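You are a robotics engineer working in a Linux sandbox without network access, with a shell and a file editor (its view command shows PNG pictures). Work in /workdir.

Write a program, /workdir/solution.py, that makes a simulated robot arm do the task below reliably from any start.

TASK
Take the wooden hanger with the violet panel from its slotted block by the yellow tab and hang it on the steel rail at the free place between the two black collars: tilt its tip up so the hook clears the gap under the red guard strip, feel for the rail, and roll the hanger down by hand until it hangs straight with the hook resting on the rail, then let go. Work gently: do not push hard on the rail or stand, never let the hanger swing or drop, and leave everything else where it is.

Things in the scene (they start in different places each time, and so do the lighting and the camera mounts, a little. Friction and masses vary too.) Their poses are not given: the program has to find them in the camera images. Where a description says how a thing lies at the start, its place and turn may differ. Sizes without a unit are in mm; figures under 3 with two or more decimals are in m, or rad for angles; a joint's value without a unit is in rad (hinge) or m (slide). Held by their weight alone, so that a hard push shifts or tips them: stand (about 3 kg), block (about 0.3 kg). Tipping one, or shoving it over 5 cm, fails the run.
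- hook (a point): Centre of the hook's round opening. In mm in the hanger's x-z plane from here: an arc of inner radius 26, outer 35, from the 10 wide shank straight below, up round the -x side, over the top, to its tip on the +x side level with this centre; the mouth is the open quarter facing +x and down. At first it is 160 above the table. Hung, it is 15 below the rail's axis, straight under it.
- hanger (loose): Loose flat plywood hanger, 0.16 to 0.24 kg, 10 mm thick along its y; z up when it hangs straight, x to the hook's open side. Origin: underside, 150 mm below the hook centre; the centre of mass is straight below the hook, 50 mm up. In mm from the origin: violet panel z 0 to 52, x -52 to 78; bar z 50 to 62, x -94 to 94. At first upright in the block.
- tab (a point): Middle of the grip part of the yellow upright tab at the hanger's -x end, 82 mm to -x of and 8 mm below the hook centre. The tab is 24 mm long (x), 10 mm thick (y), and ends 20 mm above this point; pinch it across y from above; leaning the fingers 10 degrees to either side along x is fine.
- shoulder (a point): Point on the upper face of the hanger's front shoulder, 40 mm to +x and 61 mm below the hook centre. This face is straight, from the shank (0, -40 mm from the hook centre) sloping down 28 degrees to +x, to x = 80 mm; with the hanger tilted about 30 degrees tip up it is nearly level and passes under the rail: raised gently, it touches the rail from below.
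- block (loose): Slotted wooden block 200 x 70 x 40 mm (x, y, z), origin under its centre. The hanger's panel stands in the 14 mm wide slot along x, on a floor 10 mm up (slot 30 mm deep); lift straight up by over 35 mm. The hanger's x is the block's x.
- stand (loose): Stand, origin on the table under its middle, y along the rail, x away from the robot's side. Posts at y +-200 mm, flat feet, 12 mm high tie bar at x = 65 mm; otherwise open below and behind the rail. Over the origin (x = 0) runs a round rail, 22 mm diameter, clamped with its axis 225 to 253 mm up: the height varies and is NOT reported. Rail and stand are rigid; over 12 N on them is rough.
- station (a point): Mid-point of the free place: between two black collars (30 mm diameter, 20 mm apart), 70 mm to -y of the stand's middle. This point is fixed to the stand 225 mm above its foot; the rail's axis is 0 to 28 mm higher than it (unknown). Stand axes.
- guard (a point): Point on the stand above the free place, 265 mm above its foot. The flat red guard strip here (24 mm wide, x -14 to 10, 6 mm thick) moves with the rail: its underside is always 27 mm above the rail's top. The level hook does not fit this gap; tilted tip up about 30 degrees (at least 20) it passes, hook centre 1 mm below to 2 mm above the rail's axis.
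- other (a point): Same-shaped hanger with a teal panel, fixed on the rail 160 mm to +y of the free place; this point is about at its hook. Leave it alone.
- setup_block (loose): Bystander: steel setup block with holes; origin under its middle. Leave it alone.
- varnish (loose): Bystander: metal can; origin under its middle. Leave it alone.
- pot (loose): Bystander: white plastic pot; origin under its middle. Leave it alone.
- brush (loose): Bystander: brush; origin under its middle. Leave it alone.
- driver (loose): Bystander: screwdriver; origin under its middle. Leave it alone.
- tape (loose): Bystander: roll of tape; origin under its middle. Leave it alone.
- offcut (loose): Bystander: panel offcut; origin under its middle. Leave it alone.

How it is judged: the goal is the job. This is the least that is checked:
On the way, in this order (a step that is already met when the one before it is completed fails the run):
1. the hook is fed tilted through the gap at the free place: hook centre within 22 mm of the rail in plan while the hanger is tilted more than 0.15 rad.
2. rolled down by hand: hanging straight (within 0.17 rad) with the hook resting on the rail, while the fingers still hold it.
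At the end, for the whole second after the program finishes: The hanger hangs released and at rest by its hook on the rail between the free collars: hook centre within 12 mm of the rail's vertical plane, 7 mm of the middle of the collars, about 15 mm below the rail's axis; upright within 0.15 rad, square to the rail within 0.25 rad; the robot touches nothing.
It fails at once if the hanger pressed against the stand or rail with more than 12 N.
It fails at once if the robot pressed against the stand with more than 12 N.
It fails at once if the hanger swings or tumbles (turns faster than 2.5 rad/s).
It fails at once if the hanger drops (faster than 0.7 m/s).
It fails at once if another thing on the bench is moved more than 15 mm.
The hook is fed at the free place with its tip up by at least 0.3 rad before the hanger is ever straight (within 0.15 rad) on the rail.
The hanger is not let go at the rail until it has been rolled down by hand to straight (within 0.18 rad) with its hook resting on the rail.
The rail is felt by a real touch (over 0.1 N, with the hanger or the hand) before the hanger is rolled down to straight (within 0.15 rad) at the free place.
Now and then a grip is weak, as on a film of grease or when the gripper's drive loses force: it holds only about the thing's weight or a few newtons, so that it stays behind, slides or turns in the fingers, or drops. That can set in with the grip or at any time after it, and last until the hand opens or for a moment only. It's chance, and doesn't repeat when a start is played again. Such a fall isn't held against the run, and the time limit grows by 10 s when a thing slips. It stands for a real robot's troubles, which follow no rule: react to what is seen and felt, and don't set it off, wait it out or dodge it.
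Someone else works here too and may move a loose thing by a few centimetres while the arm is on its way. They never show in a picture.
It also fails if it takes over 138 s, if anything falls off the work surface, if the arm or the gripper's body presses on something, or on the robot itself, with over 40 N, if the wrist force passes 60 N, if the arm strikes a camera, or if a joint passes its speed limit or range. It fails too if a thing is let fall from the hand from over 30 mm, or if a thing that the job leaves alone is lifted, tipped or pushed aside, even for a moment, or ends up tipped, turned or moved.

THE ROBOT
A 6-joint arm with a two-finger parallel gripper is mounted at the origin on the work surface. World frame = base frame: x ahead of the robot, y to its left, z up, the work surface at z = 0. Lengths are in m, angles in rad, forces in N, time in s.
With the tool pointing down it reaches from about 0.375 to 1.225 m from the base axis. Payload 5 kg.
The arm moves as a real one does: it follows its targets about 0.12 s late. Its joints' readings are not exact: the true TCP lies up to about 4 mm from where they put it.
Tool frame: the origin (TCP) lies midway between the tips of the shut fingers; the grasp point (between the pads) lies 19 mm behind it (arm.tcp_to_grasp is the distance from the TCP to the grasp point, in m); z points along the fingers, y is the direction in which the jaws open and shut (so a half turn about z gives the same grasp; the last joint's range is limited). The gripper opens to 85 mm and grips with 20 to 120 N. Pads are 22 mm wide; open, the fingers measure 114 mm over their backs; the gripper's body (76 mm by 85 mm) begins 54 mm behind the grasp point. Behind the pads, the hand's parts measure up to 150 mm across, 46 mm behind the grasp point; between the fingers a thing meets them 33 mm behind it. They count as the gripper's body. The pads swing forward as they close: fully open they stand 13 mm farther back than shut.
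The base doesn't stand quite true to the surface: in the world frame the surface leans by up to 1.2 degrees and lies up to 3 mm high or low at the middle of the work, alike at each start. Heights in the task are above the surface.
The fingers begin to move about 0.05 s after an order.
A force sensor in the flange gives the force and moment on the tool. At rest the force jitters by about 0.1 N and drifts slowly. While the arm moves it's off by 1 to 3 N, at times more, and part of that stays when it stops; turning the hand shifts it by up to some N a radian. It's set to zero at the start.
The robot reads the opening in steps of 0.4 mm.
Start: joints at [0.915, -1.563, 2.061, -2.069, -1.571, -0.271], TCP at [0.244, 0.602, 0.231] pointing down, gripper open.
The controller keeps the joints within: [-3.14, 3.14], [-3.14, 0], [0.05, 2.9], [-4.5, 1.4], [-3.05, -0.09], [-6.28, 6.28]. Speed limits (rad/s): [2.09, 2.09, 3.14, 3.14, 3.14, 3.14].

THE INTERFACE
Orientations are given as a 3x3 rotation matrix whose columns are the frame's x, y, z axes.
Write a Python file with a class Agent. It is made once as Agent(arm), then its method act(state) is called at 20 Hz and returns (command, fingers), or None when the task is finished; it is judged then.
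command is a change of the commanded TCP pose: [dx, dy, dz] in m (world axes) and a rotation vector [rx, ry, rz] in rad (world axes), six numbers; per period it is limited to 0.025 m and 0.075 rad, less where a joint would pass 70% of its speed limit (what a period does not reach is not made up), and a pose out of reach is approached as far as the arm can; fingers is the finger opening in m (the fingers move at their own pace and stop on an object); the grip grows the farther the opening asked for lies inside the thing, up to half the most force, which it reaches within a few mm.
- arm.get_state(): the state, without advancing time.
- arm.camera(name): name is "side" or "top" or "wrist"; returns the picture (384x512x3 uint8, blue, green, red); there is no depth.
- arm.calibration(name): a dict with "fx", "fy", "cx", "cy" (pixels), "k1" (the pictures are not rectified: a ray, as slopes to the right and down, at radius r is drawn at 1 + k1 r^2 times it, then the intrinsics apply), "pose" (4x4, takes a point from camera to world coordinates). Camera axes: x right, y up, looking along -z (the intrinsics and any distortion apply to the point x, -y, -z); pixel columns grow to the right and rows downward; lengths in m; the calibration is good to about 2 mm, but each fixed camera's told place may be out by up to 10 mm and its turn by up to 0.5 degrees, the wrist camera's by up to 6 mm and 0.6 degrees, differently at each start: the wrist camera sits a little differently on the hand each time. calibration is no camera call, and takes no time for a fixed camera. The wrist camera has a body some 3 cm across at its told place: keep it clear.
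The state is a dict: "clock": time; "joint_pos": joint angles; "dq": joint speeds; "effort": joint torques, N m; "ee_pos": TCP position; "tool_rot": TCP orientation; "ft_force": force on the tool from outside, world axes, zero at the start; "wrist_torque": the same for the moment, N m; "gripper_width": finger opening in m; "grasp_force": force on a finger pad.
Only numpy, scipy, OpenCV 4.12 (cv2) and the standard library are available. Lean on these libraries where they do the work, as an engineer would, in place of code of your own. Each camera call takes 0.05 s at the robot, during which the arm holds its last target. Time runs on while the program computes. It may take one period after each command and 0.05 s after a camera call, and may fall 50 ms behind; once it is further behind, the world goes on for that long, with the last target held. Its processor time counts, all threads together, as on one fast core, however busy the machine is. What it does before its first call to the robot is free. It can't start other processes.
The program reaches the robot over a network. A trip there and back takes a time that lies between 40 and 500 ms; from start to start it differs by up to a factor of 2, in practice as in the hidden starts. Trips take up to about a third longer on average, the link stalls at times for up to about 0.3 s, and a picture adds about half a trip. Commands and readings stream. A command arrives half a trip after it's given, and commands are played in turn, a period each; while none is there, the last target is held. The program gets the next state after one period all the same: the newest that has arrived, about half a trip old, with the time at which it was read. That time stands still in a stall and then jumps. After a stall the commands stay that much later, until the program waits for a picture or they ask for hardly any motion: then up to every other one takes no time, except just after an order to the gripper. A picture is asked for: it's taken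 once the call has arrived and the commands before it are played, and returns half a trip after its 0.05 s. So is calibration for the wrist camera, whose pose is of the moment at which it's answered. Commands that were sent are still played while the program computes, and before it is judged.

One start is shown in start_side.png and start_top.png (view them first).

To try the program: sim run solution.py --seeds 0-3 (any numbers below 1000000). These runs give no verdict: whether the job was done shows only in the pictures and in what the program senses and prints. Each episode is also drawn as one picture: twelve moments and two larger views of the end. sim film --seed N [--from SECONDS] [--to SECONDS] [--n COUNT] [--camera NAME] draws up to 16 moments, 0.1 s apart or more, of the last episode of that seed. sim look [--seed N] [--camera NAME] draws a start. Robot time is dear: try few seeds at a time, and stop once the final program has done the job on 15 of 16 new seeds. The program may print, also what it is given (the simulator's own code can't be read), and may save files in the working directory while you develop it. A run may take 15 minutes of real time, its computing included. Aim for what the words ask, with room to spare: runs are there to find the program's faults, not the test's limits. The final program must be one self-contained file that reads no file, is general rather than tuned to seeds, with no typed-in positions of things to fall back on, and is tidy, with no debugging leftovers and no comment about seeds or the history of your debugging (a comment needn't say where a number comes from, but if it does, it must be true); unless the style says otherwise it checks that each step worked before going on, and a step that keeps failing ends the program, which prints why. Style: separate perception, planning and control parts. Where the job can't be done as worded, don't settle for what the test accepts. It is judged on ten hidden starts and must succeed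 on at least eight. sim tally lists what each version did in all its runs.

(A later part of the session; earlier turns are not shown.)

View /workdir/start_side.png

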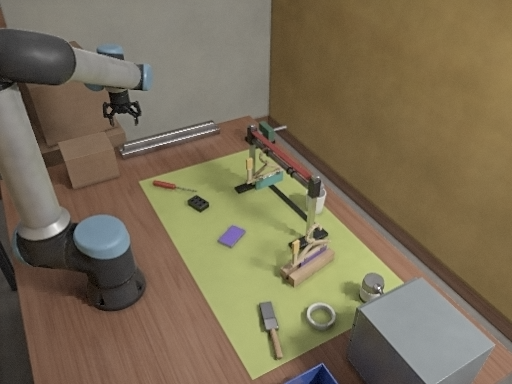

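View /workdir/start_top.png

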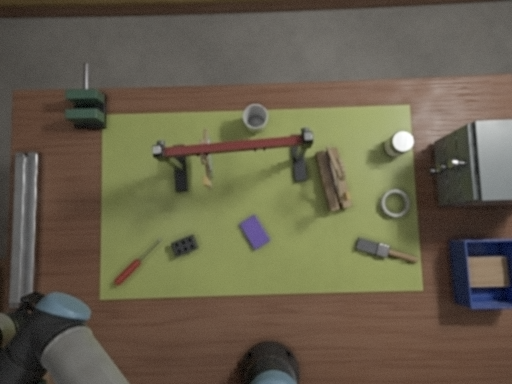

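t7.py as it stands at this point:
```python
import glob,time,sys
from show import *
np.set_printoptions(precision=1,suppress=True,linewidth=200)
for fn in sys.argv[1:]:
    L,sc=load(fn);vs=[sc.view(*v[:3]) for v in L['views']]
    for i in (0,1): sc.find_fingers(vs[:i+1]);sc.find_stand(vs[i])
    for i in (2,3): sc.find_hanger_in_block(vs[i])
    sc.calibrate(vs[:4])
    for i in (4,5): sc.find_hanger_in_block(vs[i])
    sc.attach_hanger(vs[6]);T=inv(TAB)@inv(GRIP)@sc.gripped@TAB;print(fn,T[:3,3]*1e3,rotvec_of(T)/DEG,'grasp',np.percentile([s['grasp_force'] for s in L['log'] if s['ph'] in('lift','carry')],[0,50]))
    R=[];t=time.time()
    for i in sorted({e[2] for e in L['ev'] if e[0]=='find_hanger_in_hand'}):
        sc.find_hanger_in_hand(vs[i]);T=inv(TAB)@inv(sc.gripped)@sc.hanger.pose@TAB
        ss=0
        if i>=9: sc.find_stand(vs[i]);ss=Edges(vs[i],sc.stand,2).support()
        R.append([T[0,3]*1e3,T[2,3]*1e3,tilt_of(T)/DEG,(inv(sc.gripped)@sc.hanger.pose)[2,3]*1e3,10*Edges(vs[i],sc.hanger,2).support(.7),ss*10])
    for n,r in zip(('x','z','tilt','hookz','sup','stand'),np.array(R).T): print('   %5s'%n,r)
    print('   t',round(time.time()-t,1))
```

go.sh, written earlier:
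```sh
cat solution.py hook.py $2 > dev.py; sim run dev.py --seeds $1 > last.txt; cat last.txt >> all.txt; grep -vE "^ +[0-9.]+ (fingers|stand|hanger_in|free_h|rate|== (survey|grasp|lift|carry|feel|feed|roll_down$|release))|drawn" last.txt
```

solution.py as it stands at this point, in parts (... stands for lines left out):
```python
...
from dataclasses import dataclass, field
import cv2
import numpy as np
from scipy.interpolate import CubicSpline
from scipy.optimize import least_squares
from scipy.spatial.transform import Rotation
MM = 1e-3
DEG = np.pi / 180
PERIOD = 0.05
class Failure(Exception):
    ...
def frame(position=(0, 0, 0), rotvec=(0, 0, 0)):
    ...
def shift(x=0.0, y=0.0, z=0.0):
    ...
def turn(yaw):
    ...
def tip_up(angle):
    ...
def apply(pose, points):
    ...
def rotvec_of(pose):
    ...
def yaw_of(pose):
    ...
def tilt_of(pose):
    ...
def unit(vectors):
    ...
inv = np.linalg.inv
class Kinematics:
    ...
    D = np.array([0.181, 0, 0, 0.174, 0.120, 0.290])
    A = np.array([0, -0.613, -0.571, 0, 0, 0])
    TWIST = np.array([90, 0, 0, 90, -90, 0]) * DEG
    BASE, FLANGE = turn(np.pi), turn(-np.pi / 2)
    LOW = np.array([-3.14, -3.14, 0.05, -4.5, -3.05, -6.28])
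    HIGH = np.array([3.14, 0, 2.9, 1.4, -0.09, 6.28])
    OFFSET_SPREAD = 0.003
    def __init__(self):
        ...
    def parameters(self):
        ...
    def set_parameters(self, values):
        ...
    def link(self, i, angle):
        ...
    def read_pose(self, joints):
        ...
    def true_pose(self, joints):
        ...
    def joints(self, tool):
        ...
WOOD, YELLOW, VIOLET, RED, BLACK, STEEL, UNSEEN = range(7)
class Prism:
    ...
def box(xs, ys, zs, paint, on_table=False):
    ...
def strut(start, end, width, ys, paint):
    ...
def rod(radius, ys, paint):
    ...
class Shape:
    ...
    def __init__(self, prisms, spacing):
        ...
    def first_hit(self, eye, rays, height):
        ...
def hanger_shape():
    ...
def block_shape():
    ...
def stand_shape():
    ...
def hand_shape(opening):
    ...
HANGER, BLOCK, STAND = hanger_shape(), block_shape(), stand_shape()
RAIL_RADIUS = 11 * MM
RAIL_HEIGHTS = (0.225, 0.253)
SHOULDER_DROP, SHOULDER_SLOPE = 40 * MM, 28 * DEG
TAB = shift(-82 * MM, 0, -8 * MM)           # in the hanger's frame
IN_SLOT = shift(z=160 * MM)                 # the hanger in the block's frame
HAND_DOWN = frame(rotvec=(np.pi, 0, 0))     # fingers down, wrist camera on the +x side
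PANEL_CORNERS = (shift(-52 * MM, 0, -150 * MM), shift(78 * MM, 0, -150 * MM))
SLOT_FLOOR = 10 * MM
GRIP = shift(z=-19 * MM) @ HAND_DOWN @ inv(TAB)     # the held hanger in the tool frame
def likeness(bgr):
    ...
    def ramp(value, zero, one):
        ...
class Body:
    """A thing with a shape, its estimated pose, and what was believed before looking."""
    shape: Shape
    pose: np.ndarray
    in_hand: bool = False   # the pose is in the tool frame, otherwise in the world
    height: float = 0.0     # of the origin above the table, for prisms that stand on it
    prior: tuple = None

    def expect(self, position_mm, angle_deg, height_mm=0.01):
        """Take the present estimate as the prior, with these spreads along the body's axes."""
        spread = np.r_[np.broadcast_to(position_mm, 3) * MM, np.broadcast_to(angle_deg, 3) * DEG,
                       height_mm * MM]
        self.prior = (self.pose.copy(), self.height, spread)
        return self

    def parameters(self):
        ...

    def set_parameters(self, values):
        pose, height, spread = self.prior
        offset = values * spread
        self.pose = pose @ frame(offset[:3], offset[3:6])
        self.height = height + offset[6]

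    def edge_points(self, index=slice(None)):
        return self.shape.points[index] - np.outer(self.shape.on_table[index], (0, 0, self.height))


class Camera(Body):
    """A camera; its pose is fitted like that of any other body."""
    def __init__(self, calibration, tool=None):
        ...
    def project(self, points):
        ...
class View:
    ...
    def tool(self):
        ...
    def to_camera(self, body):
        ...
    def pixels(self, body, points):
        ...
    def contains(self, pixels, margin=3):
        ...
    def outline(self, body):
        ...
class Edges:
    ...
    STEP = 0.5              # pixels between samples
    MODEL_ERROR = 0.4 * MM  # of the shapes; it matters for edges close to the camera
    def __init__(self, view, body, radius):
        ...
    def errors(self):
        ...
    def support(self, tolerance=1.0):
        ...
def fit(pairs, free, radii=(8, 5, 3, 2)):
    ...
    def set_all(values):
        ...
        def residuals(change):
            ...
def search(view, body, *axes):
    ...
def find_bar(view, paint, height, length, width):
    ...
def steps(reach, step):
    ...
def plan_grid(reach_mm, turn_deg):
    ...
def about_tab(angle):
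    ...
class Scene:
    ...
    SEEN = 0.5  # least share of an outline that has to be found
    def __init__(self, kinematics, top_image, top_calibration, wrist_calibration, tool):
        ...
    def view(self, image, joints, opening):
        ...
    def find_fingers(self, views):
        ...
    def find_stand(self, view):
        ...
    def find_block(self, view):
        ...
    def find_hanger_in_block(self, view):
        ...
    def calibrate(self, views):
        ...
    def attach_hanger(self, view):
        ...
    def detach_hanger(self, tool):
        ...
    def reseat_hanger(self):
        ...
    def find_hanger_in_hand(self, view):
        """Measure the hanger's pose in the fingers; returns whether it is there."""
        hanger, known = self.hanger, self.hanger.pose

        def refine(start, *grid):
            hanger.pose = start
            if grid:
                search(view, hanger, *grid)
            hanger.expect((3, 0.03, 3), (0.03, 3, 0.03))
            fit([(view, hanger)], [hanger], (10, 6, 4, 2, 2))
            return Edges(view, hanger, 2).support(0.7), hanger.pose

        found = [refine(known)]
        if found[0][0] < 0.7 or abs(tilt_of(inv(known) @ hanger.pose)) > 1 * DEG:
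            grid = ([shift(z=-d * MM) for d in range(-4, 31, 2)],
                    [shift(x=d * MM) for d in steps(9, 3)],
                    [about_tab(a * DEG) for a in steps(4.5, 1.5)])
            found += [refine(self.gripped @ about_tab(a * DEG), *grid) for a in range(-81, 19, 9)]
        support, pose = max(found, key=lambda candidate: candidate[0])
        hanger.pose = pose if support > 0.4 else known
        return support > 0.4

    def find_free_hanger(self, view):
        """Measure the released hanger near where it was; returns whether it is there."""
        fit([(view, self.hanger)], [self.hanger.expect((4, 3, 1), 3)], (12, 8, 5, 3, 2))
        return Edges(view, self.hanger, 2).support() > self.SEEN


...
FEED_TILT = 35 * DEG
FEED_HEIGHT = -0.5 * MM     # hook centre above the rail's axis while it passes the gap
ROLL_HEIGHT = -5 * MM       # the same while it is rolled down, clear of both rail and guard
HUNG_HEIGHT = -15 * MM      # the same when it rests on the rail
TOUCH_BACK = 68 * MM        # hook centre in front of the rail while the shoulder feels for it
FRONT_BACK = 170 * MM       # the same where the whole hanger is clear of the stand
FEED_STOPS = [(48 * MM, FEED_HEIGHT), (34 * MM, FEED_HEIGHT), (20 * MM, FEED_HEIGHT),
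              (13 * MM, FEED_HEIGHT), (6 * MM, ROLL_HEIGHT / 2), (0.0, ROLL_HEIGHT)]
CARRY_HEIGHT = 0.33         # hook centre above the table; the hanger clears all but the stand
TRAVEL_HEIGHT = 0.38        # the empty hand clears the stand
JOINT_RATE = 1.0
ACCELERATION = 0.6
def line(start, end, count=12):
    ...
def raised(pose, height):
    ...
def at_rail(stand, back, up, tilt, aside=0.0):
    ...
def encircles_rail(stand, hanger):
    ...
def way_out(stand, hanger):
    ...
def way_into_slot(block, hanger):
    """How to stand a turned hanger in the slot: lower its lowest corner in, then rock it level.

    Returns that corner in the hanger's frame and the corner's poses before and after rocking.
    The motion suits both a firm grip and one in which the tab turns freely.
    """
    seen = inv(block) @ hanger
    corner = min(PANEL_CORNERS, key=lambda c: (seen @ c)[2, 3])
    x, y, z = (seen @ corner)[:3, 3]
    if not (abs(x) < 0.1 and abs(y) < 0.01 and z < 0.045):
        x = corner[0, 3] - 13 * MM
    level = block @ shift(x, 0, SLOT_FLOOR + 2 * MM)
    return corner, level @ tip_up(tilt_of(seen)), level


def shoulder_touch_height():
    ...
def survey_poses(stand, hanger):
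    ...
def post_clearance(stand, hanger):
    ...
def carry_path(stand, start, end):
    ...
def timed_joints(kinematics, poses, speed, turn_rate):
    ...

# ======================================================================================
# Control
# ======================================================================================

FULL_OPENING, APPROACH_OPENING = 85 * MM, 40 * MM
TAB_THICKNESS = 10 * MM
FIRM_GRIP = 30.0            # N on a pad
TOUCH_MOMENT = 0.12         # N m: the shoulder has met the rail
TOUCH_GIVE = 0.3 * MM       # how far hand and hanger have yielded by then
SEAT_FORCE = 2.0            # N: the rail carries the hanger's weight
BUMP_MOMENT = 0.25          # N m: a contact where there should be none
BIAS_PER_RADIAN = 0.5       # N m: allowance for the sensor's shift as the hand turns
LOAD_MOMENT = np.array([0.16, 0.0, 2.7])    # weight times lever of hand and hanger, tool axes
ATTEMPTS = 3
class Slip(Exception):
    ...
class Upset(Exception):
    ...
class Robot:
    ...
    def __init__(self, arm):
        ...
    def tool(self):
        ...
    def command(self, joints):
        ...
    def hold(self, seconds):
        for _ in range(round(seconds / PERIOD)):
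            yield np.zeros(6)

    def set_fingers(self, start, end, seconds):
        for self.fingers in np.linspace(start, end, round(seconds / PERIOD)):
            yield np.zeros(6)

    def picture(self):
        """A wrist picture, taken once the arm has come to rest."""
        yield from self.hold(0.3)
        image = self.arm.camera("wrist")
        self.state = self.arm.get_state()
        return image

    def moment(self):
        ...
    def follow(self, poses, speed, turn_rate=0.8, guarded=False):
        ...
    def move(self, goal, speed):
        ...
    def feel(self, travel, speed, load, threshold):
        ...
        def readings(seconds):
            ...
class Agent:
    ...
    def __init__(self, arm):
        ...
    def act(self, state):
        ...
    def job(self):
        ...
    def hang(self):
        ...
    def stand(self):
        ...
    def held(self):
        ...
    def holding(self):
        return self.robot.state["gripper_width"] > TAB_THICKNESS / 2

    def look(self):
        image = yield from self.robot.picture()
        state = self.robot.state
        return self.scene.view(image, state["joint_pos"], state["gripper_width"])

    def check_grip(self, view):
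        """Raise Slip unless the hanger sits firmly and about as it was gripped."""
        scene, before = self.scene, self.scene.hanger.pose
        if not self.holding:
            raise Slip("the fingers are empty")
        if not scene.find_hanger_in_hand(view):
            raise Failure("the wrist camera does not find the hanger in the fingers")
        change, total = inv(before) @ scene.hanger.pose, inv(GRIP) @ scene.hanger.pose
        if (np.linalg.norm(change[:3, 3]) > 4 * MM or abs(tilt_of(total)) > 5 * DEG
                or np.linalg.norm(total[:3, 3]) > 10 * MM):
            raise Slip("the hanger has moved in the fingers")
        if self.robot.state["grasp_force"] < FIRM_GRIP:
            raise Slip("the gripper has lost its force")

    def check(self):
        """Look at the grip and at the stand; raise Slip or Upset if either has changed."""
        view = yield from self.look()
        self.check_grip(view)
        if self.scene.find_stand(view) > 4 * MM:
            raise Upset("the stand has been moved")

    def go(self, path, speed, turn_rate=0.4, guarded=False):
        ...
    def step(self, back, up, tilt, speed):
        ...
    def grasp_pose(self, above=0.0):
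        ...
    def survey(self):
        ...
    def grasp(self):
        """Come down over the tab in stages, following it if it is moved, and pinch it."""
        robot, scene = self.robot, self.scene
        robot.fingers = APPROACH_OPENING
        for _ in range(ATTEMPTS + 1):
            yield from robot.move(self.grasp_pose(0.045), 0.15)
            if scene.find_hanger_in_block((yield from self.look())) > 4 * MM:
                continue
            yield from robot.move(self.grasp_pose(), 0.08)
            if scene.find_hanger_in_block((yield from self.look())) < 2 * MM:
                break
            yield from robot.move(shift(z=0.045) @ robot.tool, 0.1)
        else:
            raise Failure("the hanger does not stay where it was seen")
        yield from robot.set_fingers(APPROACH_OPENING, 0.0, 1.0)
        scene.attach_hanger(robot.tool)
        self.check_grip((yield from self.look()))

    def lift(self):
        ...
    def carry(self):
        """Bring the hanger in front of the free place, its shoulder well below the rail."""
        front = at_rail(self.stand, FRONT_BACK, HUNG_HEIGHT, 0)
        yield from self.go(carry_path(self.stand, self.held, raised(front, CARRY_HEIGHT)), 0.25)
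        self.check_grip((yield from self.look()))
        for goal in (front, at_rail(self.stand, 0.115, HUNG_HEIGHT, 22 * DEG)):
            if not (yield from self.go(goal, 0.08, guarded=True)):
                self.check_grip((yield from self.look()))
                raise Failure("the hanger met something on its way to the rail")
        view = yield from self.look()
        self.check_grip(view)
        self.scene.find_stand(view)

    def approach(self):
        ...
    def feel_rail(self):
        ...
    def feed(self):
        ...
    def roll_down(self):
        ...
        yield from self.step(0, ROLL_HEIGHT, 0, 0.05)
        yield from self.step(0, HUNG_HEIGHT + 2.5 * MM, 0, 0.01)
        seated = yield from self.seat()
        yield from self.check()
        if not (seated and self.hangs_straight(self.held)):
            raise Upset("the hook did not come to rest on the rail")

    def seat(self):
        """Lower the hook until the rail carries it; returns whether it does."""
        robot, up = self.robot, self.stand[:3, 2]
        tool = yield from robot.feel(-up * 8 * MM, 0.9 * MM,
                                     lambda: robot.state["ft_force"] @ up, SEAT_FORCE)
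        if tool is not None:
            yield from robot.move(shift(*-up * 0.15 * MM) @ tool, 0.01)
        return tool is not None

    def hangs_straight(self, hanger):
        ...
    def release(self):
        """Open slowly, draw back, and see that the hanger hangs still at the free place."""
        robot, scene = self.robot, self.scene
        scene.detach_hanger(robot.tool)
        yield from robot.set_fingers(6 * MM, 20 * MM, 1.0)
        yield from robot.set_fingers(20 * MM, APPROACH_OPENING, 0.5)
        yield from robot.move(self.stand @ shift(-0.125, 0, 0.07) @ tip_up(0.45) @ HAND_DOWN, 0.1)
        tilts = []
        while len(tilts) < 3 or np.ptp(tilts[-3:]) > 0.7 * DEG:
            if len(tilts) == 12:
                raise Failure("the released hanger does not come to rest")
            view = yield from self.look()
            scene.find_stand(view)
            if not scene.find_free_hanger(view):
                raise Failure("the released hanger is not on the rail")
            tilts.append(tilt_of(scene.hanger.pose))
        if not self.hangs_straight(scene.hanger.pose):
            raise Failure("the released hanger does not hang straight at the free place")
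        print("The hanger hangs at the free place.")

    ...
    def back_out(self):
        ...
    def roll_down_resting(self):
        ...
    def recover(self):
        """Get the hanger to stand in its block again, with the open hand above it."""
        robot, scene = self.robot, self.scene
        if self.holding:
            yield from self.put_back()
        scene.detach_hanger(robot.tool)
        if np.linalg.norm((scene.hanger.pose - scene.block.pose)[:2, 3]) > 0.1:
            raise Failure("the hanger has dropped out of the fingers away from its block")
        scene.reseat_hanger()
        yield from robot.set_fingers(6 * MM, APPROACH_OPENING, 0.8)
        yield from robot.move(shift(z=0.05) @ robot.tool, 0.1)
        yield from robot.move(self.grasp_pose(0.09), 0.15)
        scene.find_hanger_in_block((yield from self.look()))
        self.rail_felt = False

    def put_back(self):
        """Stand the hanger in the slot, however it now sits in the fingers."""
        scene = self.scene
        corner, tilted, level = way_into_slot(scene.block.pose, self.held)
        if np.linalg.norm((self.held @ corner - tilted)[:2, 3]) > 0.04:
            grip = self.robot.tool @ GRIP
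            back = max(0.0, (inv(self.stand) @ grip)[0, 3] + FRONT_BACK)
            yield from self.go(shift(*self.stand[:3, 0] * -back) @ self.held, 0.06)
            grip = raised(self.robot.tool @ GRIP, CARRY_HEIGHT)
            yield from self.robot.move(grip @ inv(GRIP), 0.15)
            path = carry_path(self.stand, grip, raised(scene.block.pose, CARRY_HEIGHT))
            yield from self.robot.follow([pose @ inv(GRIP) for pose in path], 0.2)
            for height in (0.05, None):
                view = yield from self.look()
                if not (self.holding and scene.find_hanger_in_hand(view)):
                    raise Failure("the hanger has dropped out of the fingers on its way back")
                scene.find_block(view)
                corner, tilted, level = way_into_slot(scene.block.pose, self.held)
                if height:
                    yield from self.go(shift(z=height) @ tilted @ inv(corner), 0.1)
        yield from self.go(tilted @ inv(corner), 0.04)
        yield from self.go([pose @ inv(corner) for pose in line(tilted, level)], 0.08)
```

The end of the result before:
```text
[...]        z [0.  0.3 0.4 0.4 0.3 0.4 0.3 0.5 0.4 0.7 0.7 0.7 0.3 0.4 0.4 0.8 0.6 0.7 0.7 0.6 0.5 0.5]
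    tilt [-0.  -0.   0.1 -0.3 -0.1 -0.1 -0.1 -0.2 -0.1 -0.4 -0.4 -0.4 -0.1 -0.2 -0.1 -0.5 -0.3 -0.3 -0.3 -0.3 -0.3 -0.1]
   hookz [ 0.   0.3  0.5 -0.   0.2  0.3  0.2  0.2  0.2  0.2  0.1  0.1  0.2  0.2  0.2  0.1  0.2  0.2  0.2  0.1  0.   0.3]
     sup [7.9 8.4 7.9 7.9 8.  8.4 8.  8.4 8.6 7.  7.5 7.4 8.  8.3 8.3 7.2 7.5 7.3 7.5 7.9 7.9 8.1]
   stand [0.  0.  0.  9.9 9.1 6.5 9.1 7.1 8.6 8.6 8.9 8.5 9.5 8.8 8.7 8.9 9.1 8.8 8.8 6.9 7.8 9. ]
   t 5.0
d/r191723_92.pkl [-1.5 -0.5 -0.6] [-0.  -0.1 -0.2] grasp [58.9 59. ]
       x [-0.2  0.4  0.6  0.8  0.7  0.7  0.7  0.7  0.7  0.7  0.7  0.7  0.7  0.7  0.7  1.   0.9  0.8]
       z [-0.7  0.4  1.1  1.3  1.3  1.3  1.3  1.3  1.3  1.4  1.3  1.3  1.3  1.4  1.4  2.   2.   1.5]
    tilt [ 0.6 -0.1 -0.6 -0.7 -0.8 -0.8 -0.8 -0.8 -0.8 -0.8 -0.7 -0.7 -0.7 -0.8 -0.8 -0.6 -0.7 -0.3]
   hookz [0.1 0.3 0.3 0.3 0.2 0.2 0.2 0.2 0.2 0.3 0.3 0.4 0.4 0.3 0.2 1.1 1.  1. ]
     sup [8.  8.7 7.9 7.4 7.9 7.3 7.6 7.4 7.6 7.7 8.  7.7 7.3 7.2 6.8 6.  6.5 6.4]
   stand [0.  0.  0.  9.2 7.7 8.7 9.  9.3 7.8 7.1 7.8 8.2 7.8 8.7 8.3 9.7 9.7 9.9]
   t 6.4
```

```bash
cd /workdir; python3 - <<'E'
s=open('solution.py').read()
def rep(a,b):
    global s
    assert s.count(a)==1,(s.count(a),a); s=s.replace(a,b)
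def cut(a,b,new):
    global s
    i=s.index(a);j=s.index(b,i) if b else len(s); s=s[:i]+new+s[j:]
cut("    def expect(","    def edge_points",'''    def expect(self, position_mm, angle_deg, height_mm=0.01, pivot=np.eye(4)):
        """Take the present estimate as the prior, with these spreads at a pivot in the body."""
        spread = np.r_[np.broadcast_to(position_mm, 3) * MM, np.broadcast_to(angle_deg, 3) * DEG,
                       height_mm * MM]
        self.prior = (self.pose @ pivot, inv(pivot), self.height, spread)
        return self

    def parameters(self):
        """The estimate as an offset from the prior, in units of the prior's spread."""
        anchor, origin, height, spread = self.prior
        offset = inv(anchor) @ self.pose @ inv(origin)
        return np.r_[offset[:3, 3], rotvec_of(offset), self.height - height] / spread

    def set_parameters(self, values):
        anchor, origin, height, spread = self.prior
        offset = values * spread
        self.pose = anchor @ frame(offset[:3], offset[3:6]) @ origin
        self.height = height + offset[6]

''')
cut("        hanger, known = self.hanger","    def find_free",'''        hanger, known = self.hanger, self.hanger.pose

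        def refine(slide_mm):
            hanger.expect((slide_mm, 0.03, slide_mm), (0.03, 3, 0.03), pivot=TAB)
            fit([(view, hanger)], [hanger], (10, 6, 4, 2, 2))
            return Edges(view, hanger, 2).support(0.7), hanger.pose

        hanger.pose = self.gripped
        best, pose = refine(0.2)
        if best < 0.6 or abs(tilt_of(inv(self.gripped) @ pose)) > 2 * DEG:
            best += 0.05    # a slide has to fit clearly better than a mere turn
            for angle in range(-81, 19, 9):
                hanger.pose = self.gripped @ about_tab(angle * DEG)
                search(view, hanger, [shift(z=-d * MM) for d in range(-2, 31, 2)],
                       [shift(x=d * MM) for d in steps(9, 3)],
                       [about_tab(a * DEG) for a in steps(4.5, 1.5)])
                best, pose = max((best, pose), refine(2), key=lambda candidate: candidate[0])
        hanger.pose = pose if best > self.SEEN else known
        return best > self.SEEN

''')
cut("    def check_grip","    def check(",'''    def check_grip(self, view):
        """Raise Slip unless the hanger sits firmly and as it was gripped."""
        scene = self.scene
        if not self.holding:
            raise Slip("the fingers are empty")
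        if not scene.find_hanger_in_hand(view):
            raise Failure("the wrist camera does not find the hanger in the fingers")
        change = inv(scene.gripped) @ scene.hanger.pose
        if np.linalg.norm(change[:3, 3]) > 2.5 * MM or abs(tilt_of(change)) > 2 * DEG:
            raise Slip("the hanger has moved in the fingers")
        if self.robot.state["grasp_force"] < FIRM_GRIP:
            raise Slip("the grip is weak")

''')
rep("FIRM_GRIP = 30.0 ","FIRM_GRIP = 45.0 ")
rep('''        scene.attach_hanger(robot.tool)
        self.check_grip((yield from self.look()))
''','''        view = yield from self.look()
        scene.attach_hanger(view)
        self.check_grip(view)
''')
rep('''        yield from robot.set_fingers(6 * MM, 20 * MM, 1.0)
        yield from robot.set_fingers(20 * MM, APPROACH_OPENING, 0.5)
''','''        yield from robot.let_go(1.0)
''')
rep("        yield from robot.set_fingers(6 * MM, APPROACH_OPENING, 0.8)\n","        yield from robot.let_go(2.5 if self.holding else 0.1)\n")
rep('''    def picture(self):''','''    def let_go(self, seconds):
        """Ease the grip off over this time, so that the hanger settles, then open."""
        yield from self.set_fingers(TAB_THICKNESS - 1 * MM, TAB_THICKNESS + 0.6 * MM, seconds)
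        yield from self.set_fingers(TAB_THICKNESS + 0.6 * MM, APPROACH_OPENING, 0.7)

    def picture(self):''')
cut("        yield from self.go(tilted @ inv(corner), 0.04)",None,'''        yield from self.go(tilted @ inv(corner), 0.03, guarded=True)
        yield from self.go([pose @ inv(corner) for pose in line(tilted, level)], 0.06)
        yield from self.seat(3 * MM)
''')
rep('''    def seat(self):
        """Lower the hook until the rail carries it; returns whether it does."""''','''    def seat(self, speed=0.9 * MM):
        """Lower the hanger until something carries its weight; returns whether anything does."""''')
rep("robot.feel(-up * 8 * MM, 0.9 * MM,\n                                     lambda: robot.state[\"ft_force\"] @ up, SEAT_FORCE)","robot.feel(-up * 8 * MM, speed, lambda: robot.state[\"ft_force\"] @ up,\n                                     SEAT_FORCE)")
rep("SLOT_FLOOR + 2 * MM","SLOT_FLOOR + 3 * MM")
open('solution.py','w').write(s)
import glob,pickle,numpy as np
for fn in sorted(glob.glob('d/r*.pkl')):
    g=[(x['grasp_force']) for x in pickle.load(open(fn,'rb'))['log'] if x['ph'] in('lift','carry','feel_rail','feed','roll_down','back_out')][12:]
    print(fn[2:9],round(min(g)),round(max(g)),end=' | ')
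E
OMP_NUM_THREADS=1 python3 t7.py d/r197289_88.pkl d/r198230*.pkl d/r198274*.pkl d/r193810_62.pkl d/r191723_92.pkl d/r192907_76.pkl| grep -v stand
```

```text
r181780 59 59 | r183625 59 60 | r184375 59 59 | r185140 59 60 | r185902 59 60 | r190719 59 59 | r191723 59 59 | r192839 59 59 | r192858 59 59 | r192863 59 60 | r192907 59 60 | r193709 59 59 | r193810 59 60 | r196492 59 60 | r197289 34 64 | r198230 59 59 | r198273 59 60 | r198274 59 60 | r198286 59 60 | d/r197289_88.pkl [-1.  -0.2 -0.6] [-0.1 -0.1 -0.3] grasp [33.4 63.8]
       x [ 0.   0.1  0.  -0.1 -0.5  0.   0.   0.   0.  -0.  -0. ]
       z [-0.  -0.  -0.1 -0.   3.3 -0.  -0.  -0.  -0.  -0.  -0. ]
    tilt [-0.2 -4.5 -4.4 -4.4 -7.2 -4.5 -4.5 -4.5 -4.5 -4.5 -4.5]
   hookz [-0.3 -6.4 -6.4 -6.4 -7.1 -6.4 -6.5 -6.4 -6.5 -6.5 -6.4]
     sup [7.3 6.8 7.9 7.5 6.9 6.4 6.4 6.4 6.4 6.5 6.6]
   t 11.0
d/r198230_0.pkl [-0.2 -0.3 -0.4] [-0.1 -0.1 -0.4] grasp [59. 59.]
       x [-0.  -0.   0.2  0.2  0.2  0.2  0.2  0.2  0.2  0.2  0.2  0.2  0.2  0.2  0.2  0.1]
       z [-0. -0.  0.  0.  0.  0.  0.  0.  0.  0.  0.  0.  0.  0.  0. -0.]
    tilt [-0.  -0.   0.2 -0.1 -0.   0.  -0.  -0.  -0.1 -0.2 -0.1 -0.2 -0.1 -0.2 -0.2 -0.4]
   hookz [-0.1 -0.   0.2 -0.2  0.   0.1 -0.   0.  -0.1 -0.2 -0.1 -0.2 -0.1 -0.3 -0.3 -0.6]
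     sup [8.9 8.4 7.  8.2 7.4 6.9 7.3 7.1 7.7 7.2 7.6 7.5 8.1 7.8 7.9 7.9]
   t 2.6
d/r198274_96.pkl [-1.4 -0.5 -0.3] [ 0.  -0.1 -0.1] grasp [59.4 59.4]
       x [-0.   0.1  0.1  0.3  0.3  0.3  0.3  0.2  0.3  0.2  0.2  0.2  0.3  0.1  0.2  0.2]
       z [ 0.   0.   0.   0.   0.1  0.1  0.1  0.   0.   0.1  0.1  0.1  0.   0.   0.  -0. ]
    tilt [-0.2 -0.2 -0.8 -0.5 -0.5 -0.5 -0.5 -0.5 -0.5 -0.5 -0.5 -0.5 -0.5 -0.7 -0.7 -0.5]
   hookz [-0.3 -0.2 -1.1 -0.6 -0.7 -0.6 -0.6 -0.7 -0.6 -0.6 -0.7 -0.7 -0.6 -1.  -1.  -0.7]
     sup [7.6 7.5 7.7 7.2 8.  8.2 8.2 8.4 8.4 8.  7.  7.3 7.6 8.2 7.6 7.7]
   t 2.6
d/r193810_62.pkl [-2.  -0.2 -0.3] [-0.1 -0.1 -0.4] grasp [59.3 59.4]
       x [ 0.  -0.  -0.   0.1 -0.  -0.   0.  -0.  -0.  -0.  -0.   0.  -0.  -0.   0.  -0.   0.1  0.1  0.1]
       z [-0.  0.  0.  0.  0.  0.  0.  0.  0.  0.  0.  0.  0.  0.  0.  0. -0. -0. -0.]
    tilt [ 0.1  0.1  0.8 -0.3  0.6  0.6  0.6  0.5  0.5  0.5  0.5  0.5  0.5  0.4  0.3  0.4 -1.  -1.  -0.9]
   hookz [ 0.1  0.2  1.1 -0.4  0.8  0.8  0.8  0.8  0.7  0.8  0.7  0.7  0.8  0.6  0.5  0.6 -1.4 -1.4 -1.3]
     sup [8.3 8.4 7.9 7.1 7.  7.2 7.1 7.1 6.8 7.1 7.  6.5 6.9 6.5 6.5 6.7 7.8 7.5 7.4]
   t 3.7
d/r191723_92.pkl [-1.5 -0.5 -0.6] [-0.  -0.1 -0.2] grasp [58.9 59. ]
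       x [-0.   0.   0.1  0.1 -0.  -0.  -0.1 -0.  -0.1  0.1  0.1  0.1  0.1  0.  -0.   0.2  0.2  0.2]
       z [-0.  -0.   0.   0.   0.   0.1  0.1  0.1  0.1  0.   0.   0.   0.1  0.1  0.1  0.   0.   0. ]
    tilt [ 0.1  0.1 -0.1 -0.  -0.  -0.1 -0.1 -0.1 -0.1 -0.1 -0.1 -0.2 -0.1 -0.1 -0.1 -0.7 -0.5 -0.1]
   hookz [ 0.1  0.1 -0.1 -0.  -0.  -0.1 -0.1 -0.1 -0.1 -0.2 -0.1 -0.2 -0.1 -0.1 -0.  -1.  -0.7 -0.2]
     sup [7.8 8.6 7.5 7.5 7.8 7.5 7.5 7.6 7.6 7.4 7.8 7.4 7.4 7.1 7.3 6.8 6.3 6.8]
   t 3.1
d/r192907_76.pkl [-1.8 -0.  -1. ] [-0.1 -0.1 -0.4] grasp [59.2 59.3]
       x [-0.   0.1  0.2  0.3  0.3  0.3  0.3  0.3  0.3  0.3  0.2  0.2  0.2  0.1  0.1  0.1  0.1]
       z [0.  0.  0.1 0.  0.  0.  0.  0.  0.  0.  0.1 0.1 0.1 0.1 0.1 0.1 0.1]
    tilt [-0.1 -0.7 -0.4 -0.4 -0.3 -0.3 -0.3 -0.3 -0.4 -0.3 -0.5 -0.5 -0.5 -0.5 -0.4 -0.4 -0.2]
   hookz [-0.2 -0.9 -0.5 -0.5 -0.4 -0.4 -0.4 -0.4 -0.5 -0.4 -0.6 -0.6 -0.6 -0.6 -0.5 -0.6 -0.3]
     sup [7.8 8.5 7.8 7.6 7.4 7.4 7.2 7.4 7.7 7.5 6.8 6.2 6.6 6.9 7.  7.4 7.1]
   t 2.7
```

```bash
cd /workdir; python3 - <<'E'
s=open('solution.py').read()
def rep(a,b):
    global s
    assert s.count(a)==1,(s.count(a),a); s=s.replace(a,b)
rep('''        scene = self.scene
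        if not self.holding:
            raise Slip("the fingers are empty")''','''        scene, before = self.scene, self.scene.hanger.pose
        if not self.holding:
            raise Slip("the fingers are empty")''')
rep('''            raise Slip("the grip is weak")
''','''            raise Slip("the grip is weak")
        if self.rail_felt:
            scene.hanger.pose = before  # the felt height goes with this pose
''')
open('solution.py','w').write(s)
E
cat > inj_base.py <<'E'
_act2=Agent.act; _I=dict(n=0,f=None,done=False,hold=0)
def _inj(s,st):
    r=_act2(s,st)
    if r is None or _I['done']: return r
    if _I['f'] is None:
        if _ph[0]==PHASE: _I['n']+=1
        if _I['n']>DELAY: _I['f']=0.0090; _I['t']=0; print(f"{_now():.1f} INJECT")
        else: return r
    if s.robot.fingers>0.001: _I['done']=True; return r
    _I['t']+=1
    if _I['t']>DUR: _I['done']=True; return r
    if _I['t']%3==0 and _I['t']<40: print('  inj',_I['t'],round(st['grasp_force'],1),round(st['gripper_width']*1e3,1))
    return r[0],OPEN
Agent.act=_inj
E
mk(){ (echo "PHASE,DELAY,DUR,OPEN=$1"; cat inj_base.py) > inj.py; }; mk "'lift',0,1000,0.0098"; sh go.sh 110 inj.py; grep -E "in_hand|block" last.txt | head -20
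```

```text
seed 110: ran (91.1 s, 7.08 s of it while the program computed)
  peaks (forces smoothed over 0.04 s; joint_speed as a share of its limit): {'wrist_N': 15.69, 'joint_speed': 0.43}
  printed:
    20.6 INJECT
      inj 3 59.8 9.4
      inj 6 59.8 9.4
      inj 9 13.1 9.8
      inj 12 12.6 9.8
      inj 15 12.6 9.8
      inj 18 12.6 9.8
      inj 21 12.6 9.8
      inj 24 12.6 9.8
      inj 27 12.6 9.8
      inj 30 12.6 9.8
    Taking a new grip: the grip is weak
     22.6 == recover
     22.6 == put_back
      inj 33 12.6 9.8
      inj 36 12.6 9.8
      inj 39 12.6 9.8
       feel True rise at rest 14.97
       feel True rise at rest 0.33
       feel True rise at rest 3.94
       hung [ -0.06  -0.03 -15.59] [ 0.    0.06 -0.06]
       hung [ -0.13  -0.54 -14.91] [0.06 0.87 0.23]
    The hanger hangs at the free place.
       rise -0.31 guard share {'put_back': 0.24, 'carry': 0.25, 'feel_rail': 0.26, 'feed': 0.32, 'roll_down': 0.29} minsupport {'stand': 0.55, 'hanger_in_block': 0.85, 'hanger_in_hand': 0.82, 'free_hanger': 0.76}
    saved d/r202234_67.pkl
1 run
     10.8 hanger_in_block 0.3s [ 550.16 -333.43  162.66] [ 0.16 -0.05 -3.56] s=0.94,0.93 -> 24.5
     14.3 hanger_in_block 0.3s [ 547.06 -333.43  162.11] [ 0.32 -0.06 -3.36] s=0.97,0.85 -> 3.2
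     16.7 hanger_in_block 0.3s [ 544.82 -333.31  162.63] [ 0.17  0.65 -4.24] s=0.96,0.87 -> 0.4
     18.6 hanger_in_block 0.2s [ 544.71 -333.03  162.71] [ 0.2   0.66 -4.16] s=0.96,0.89 -> 0.2
     20.6 hanger_in_hand 0.0s [-0.03  0.18  0.21] [-0.11  0.37 -0.51] s=0.85 -> True
     22.6 hanger_in_hand 0.0s [-0.04  0.18  0.2 ] [-0.1   0.75 -0.51] s=0.84 -> True
     32.9 hanger_in_block 0.2s [ 533.82 -333.07  161.74] [ 0.35  0.54 -4.47] s=0.95,0.92 -> 2.1
     34.5 hanger_in_block 0.2s [ 533.61 -332.84  161.8 ] [ 0.11  0.56 -4.46] s=0.88,0.87 -> 0.3
     36.3 hanger_in_block 0.2s [ 533.71 -332.53  161.89] [ 0.04  0.58 -4.36] s=0.98,0.88 -> 0.2
     38.2 hanger_in_hand 0.0s [0.28 0.39 0.37] [-0.22  0.45 -0.41] s=0.84 -> True
     40.3 hanger_in_hand 0.1s [0.22 0.38 0.33] [-0.22  0.73 -0.42] s=0.87 -> True
     45.5 hanger_in_hand 0.0s [0.3  0.38 0.32] [-0.22  0.54 -0.42] s=0.90 -> True
     49.4 hanger_in_hand 0.0s [0.31 0.38 0.32] [-0.22  0.74 -0.42] s=0.86 -> True
     52.1 hanger_in_hand 0.1s [0.28 0.38 0.3 ] [-0.22  0.74 -0.42] s=0.86 -> True
     54.3 hanger_in_hand 0.1s [0.28 0.38 0.31] [-0.22  0.75 -0.42] s=0.86 -> True
     61.2 hanger_in_hand 0.1s [0.28 0.38 0.3 ] [-0.22  0.75 -0.42] s=0.86 -> True
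     63.4 hanger_in_hand 0.1s [0.29 0.38 0.31] [-0.22  0.77 -0.42] s=0.89 -> True
     65.3 hanger_in_hand 0.1s [0.29 0.38 0.32] [-0.22  0.79 -0.43] s=0.86 -> True
     67.2 hanger_in_hand 0.0s [0.28 0.38 0.33] [-0.22  0.8  -0.43] s=0.86 -> True
     68.9 hanger_in_hand 0.1s [0.24 0.38 0.32] [-0.22  0.85 -0.43] s=0.84 -> True
```

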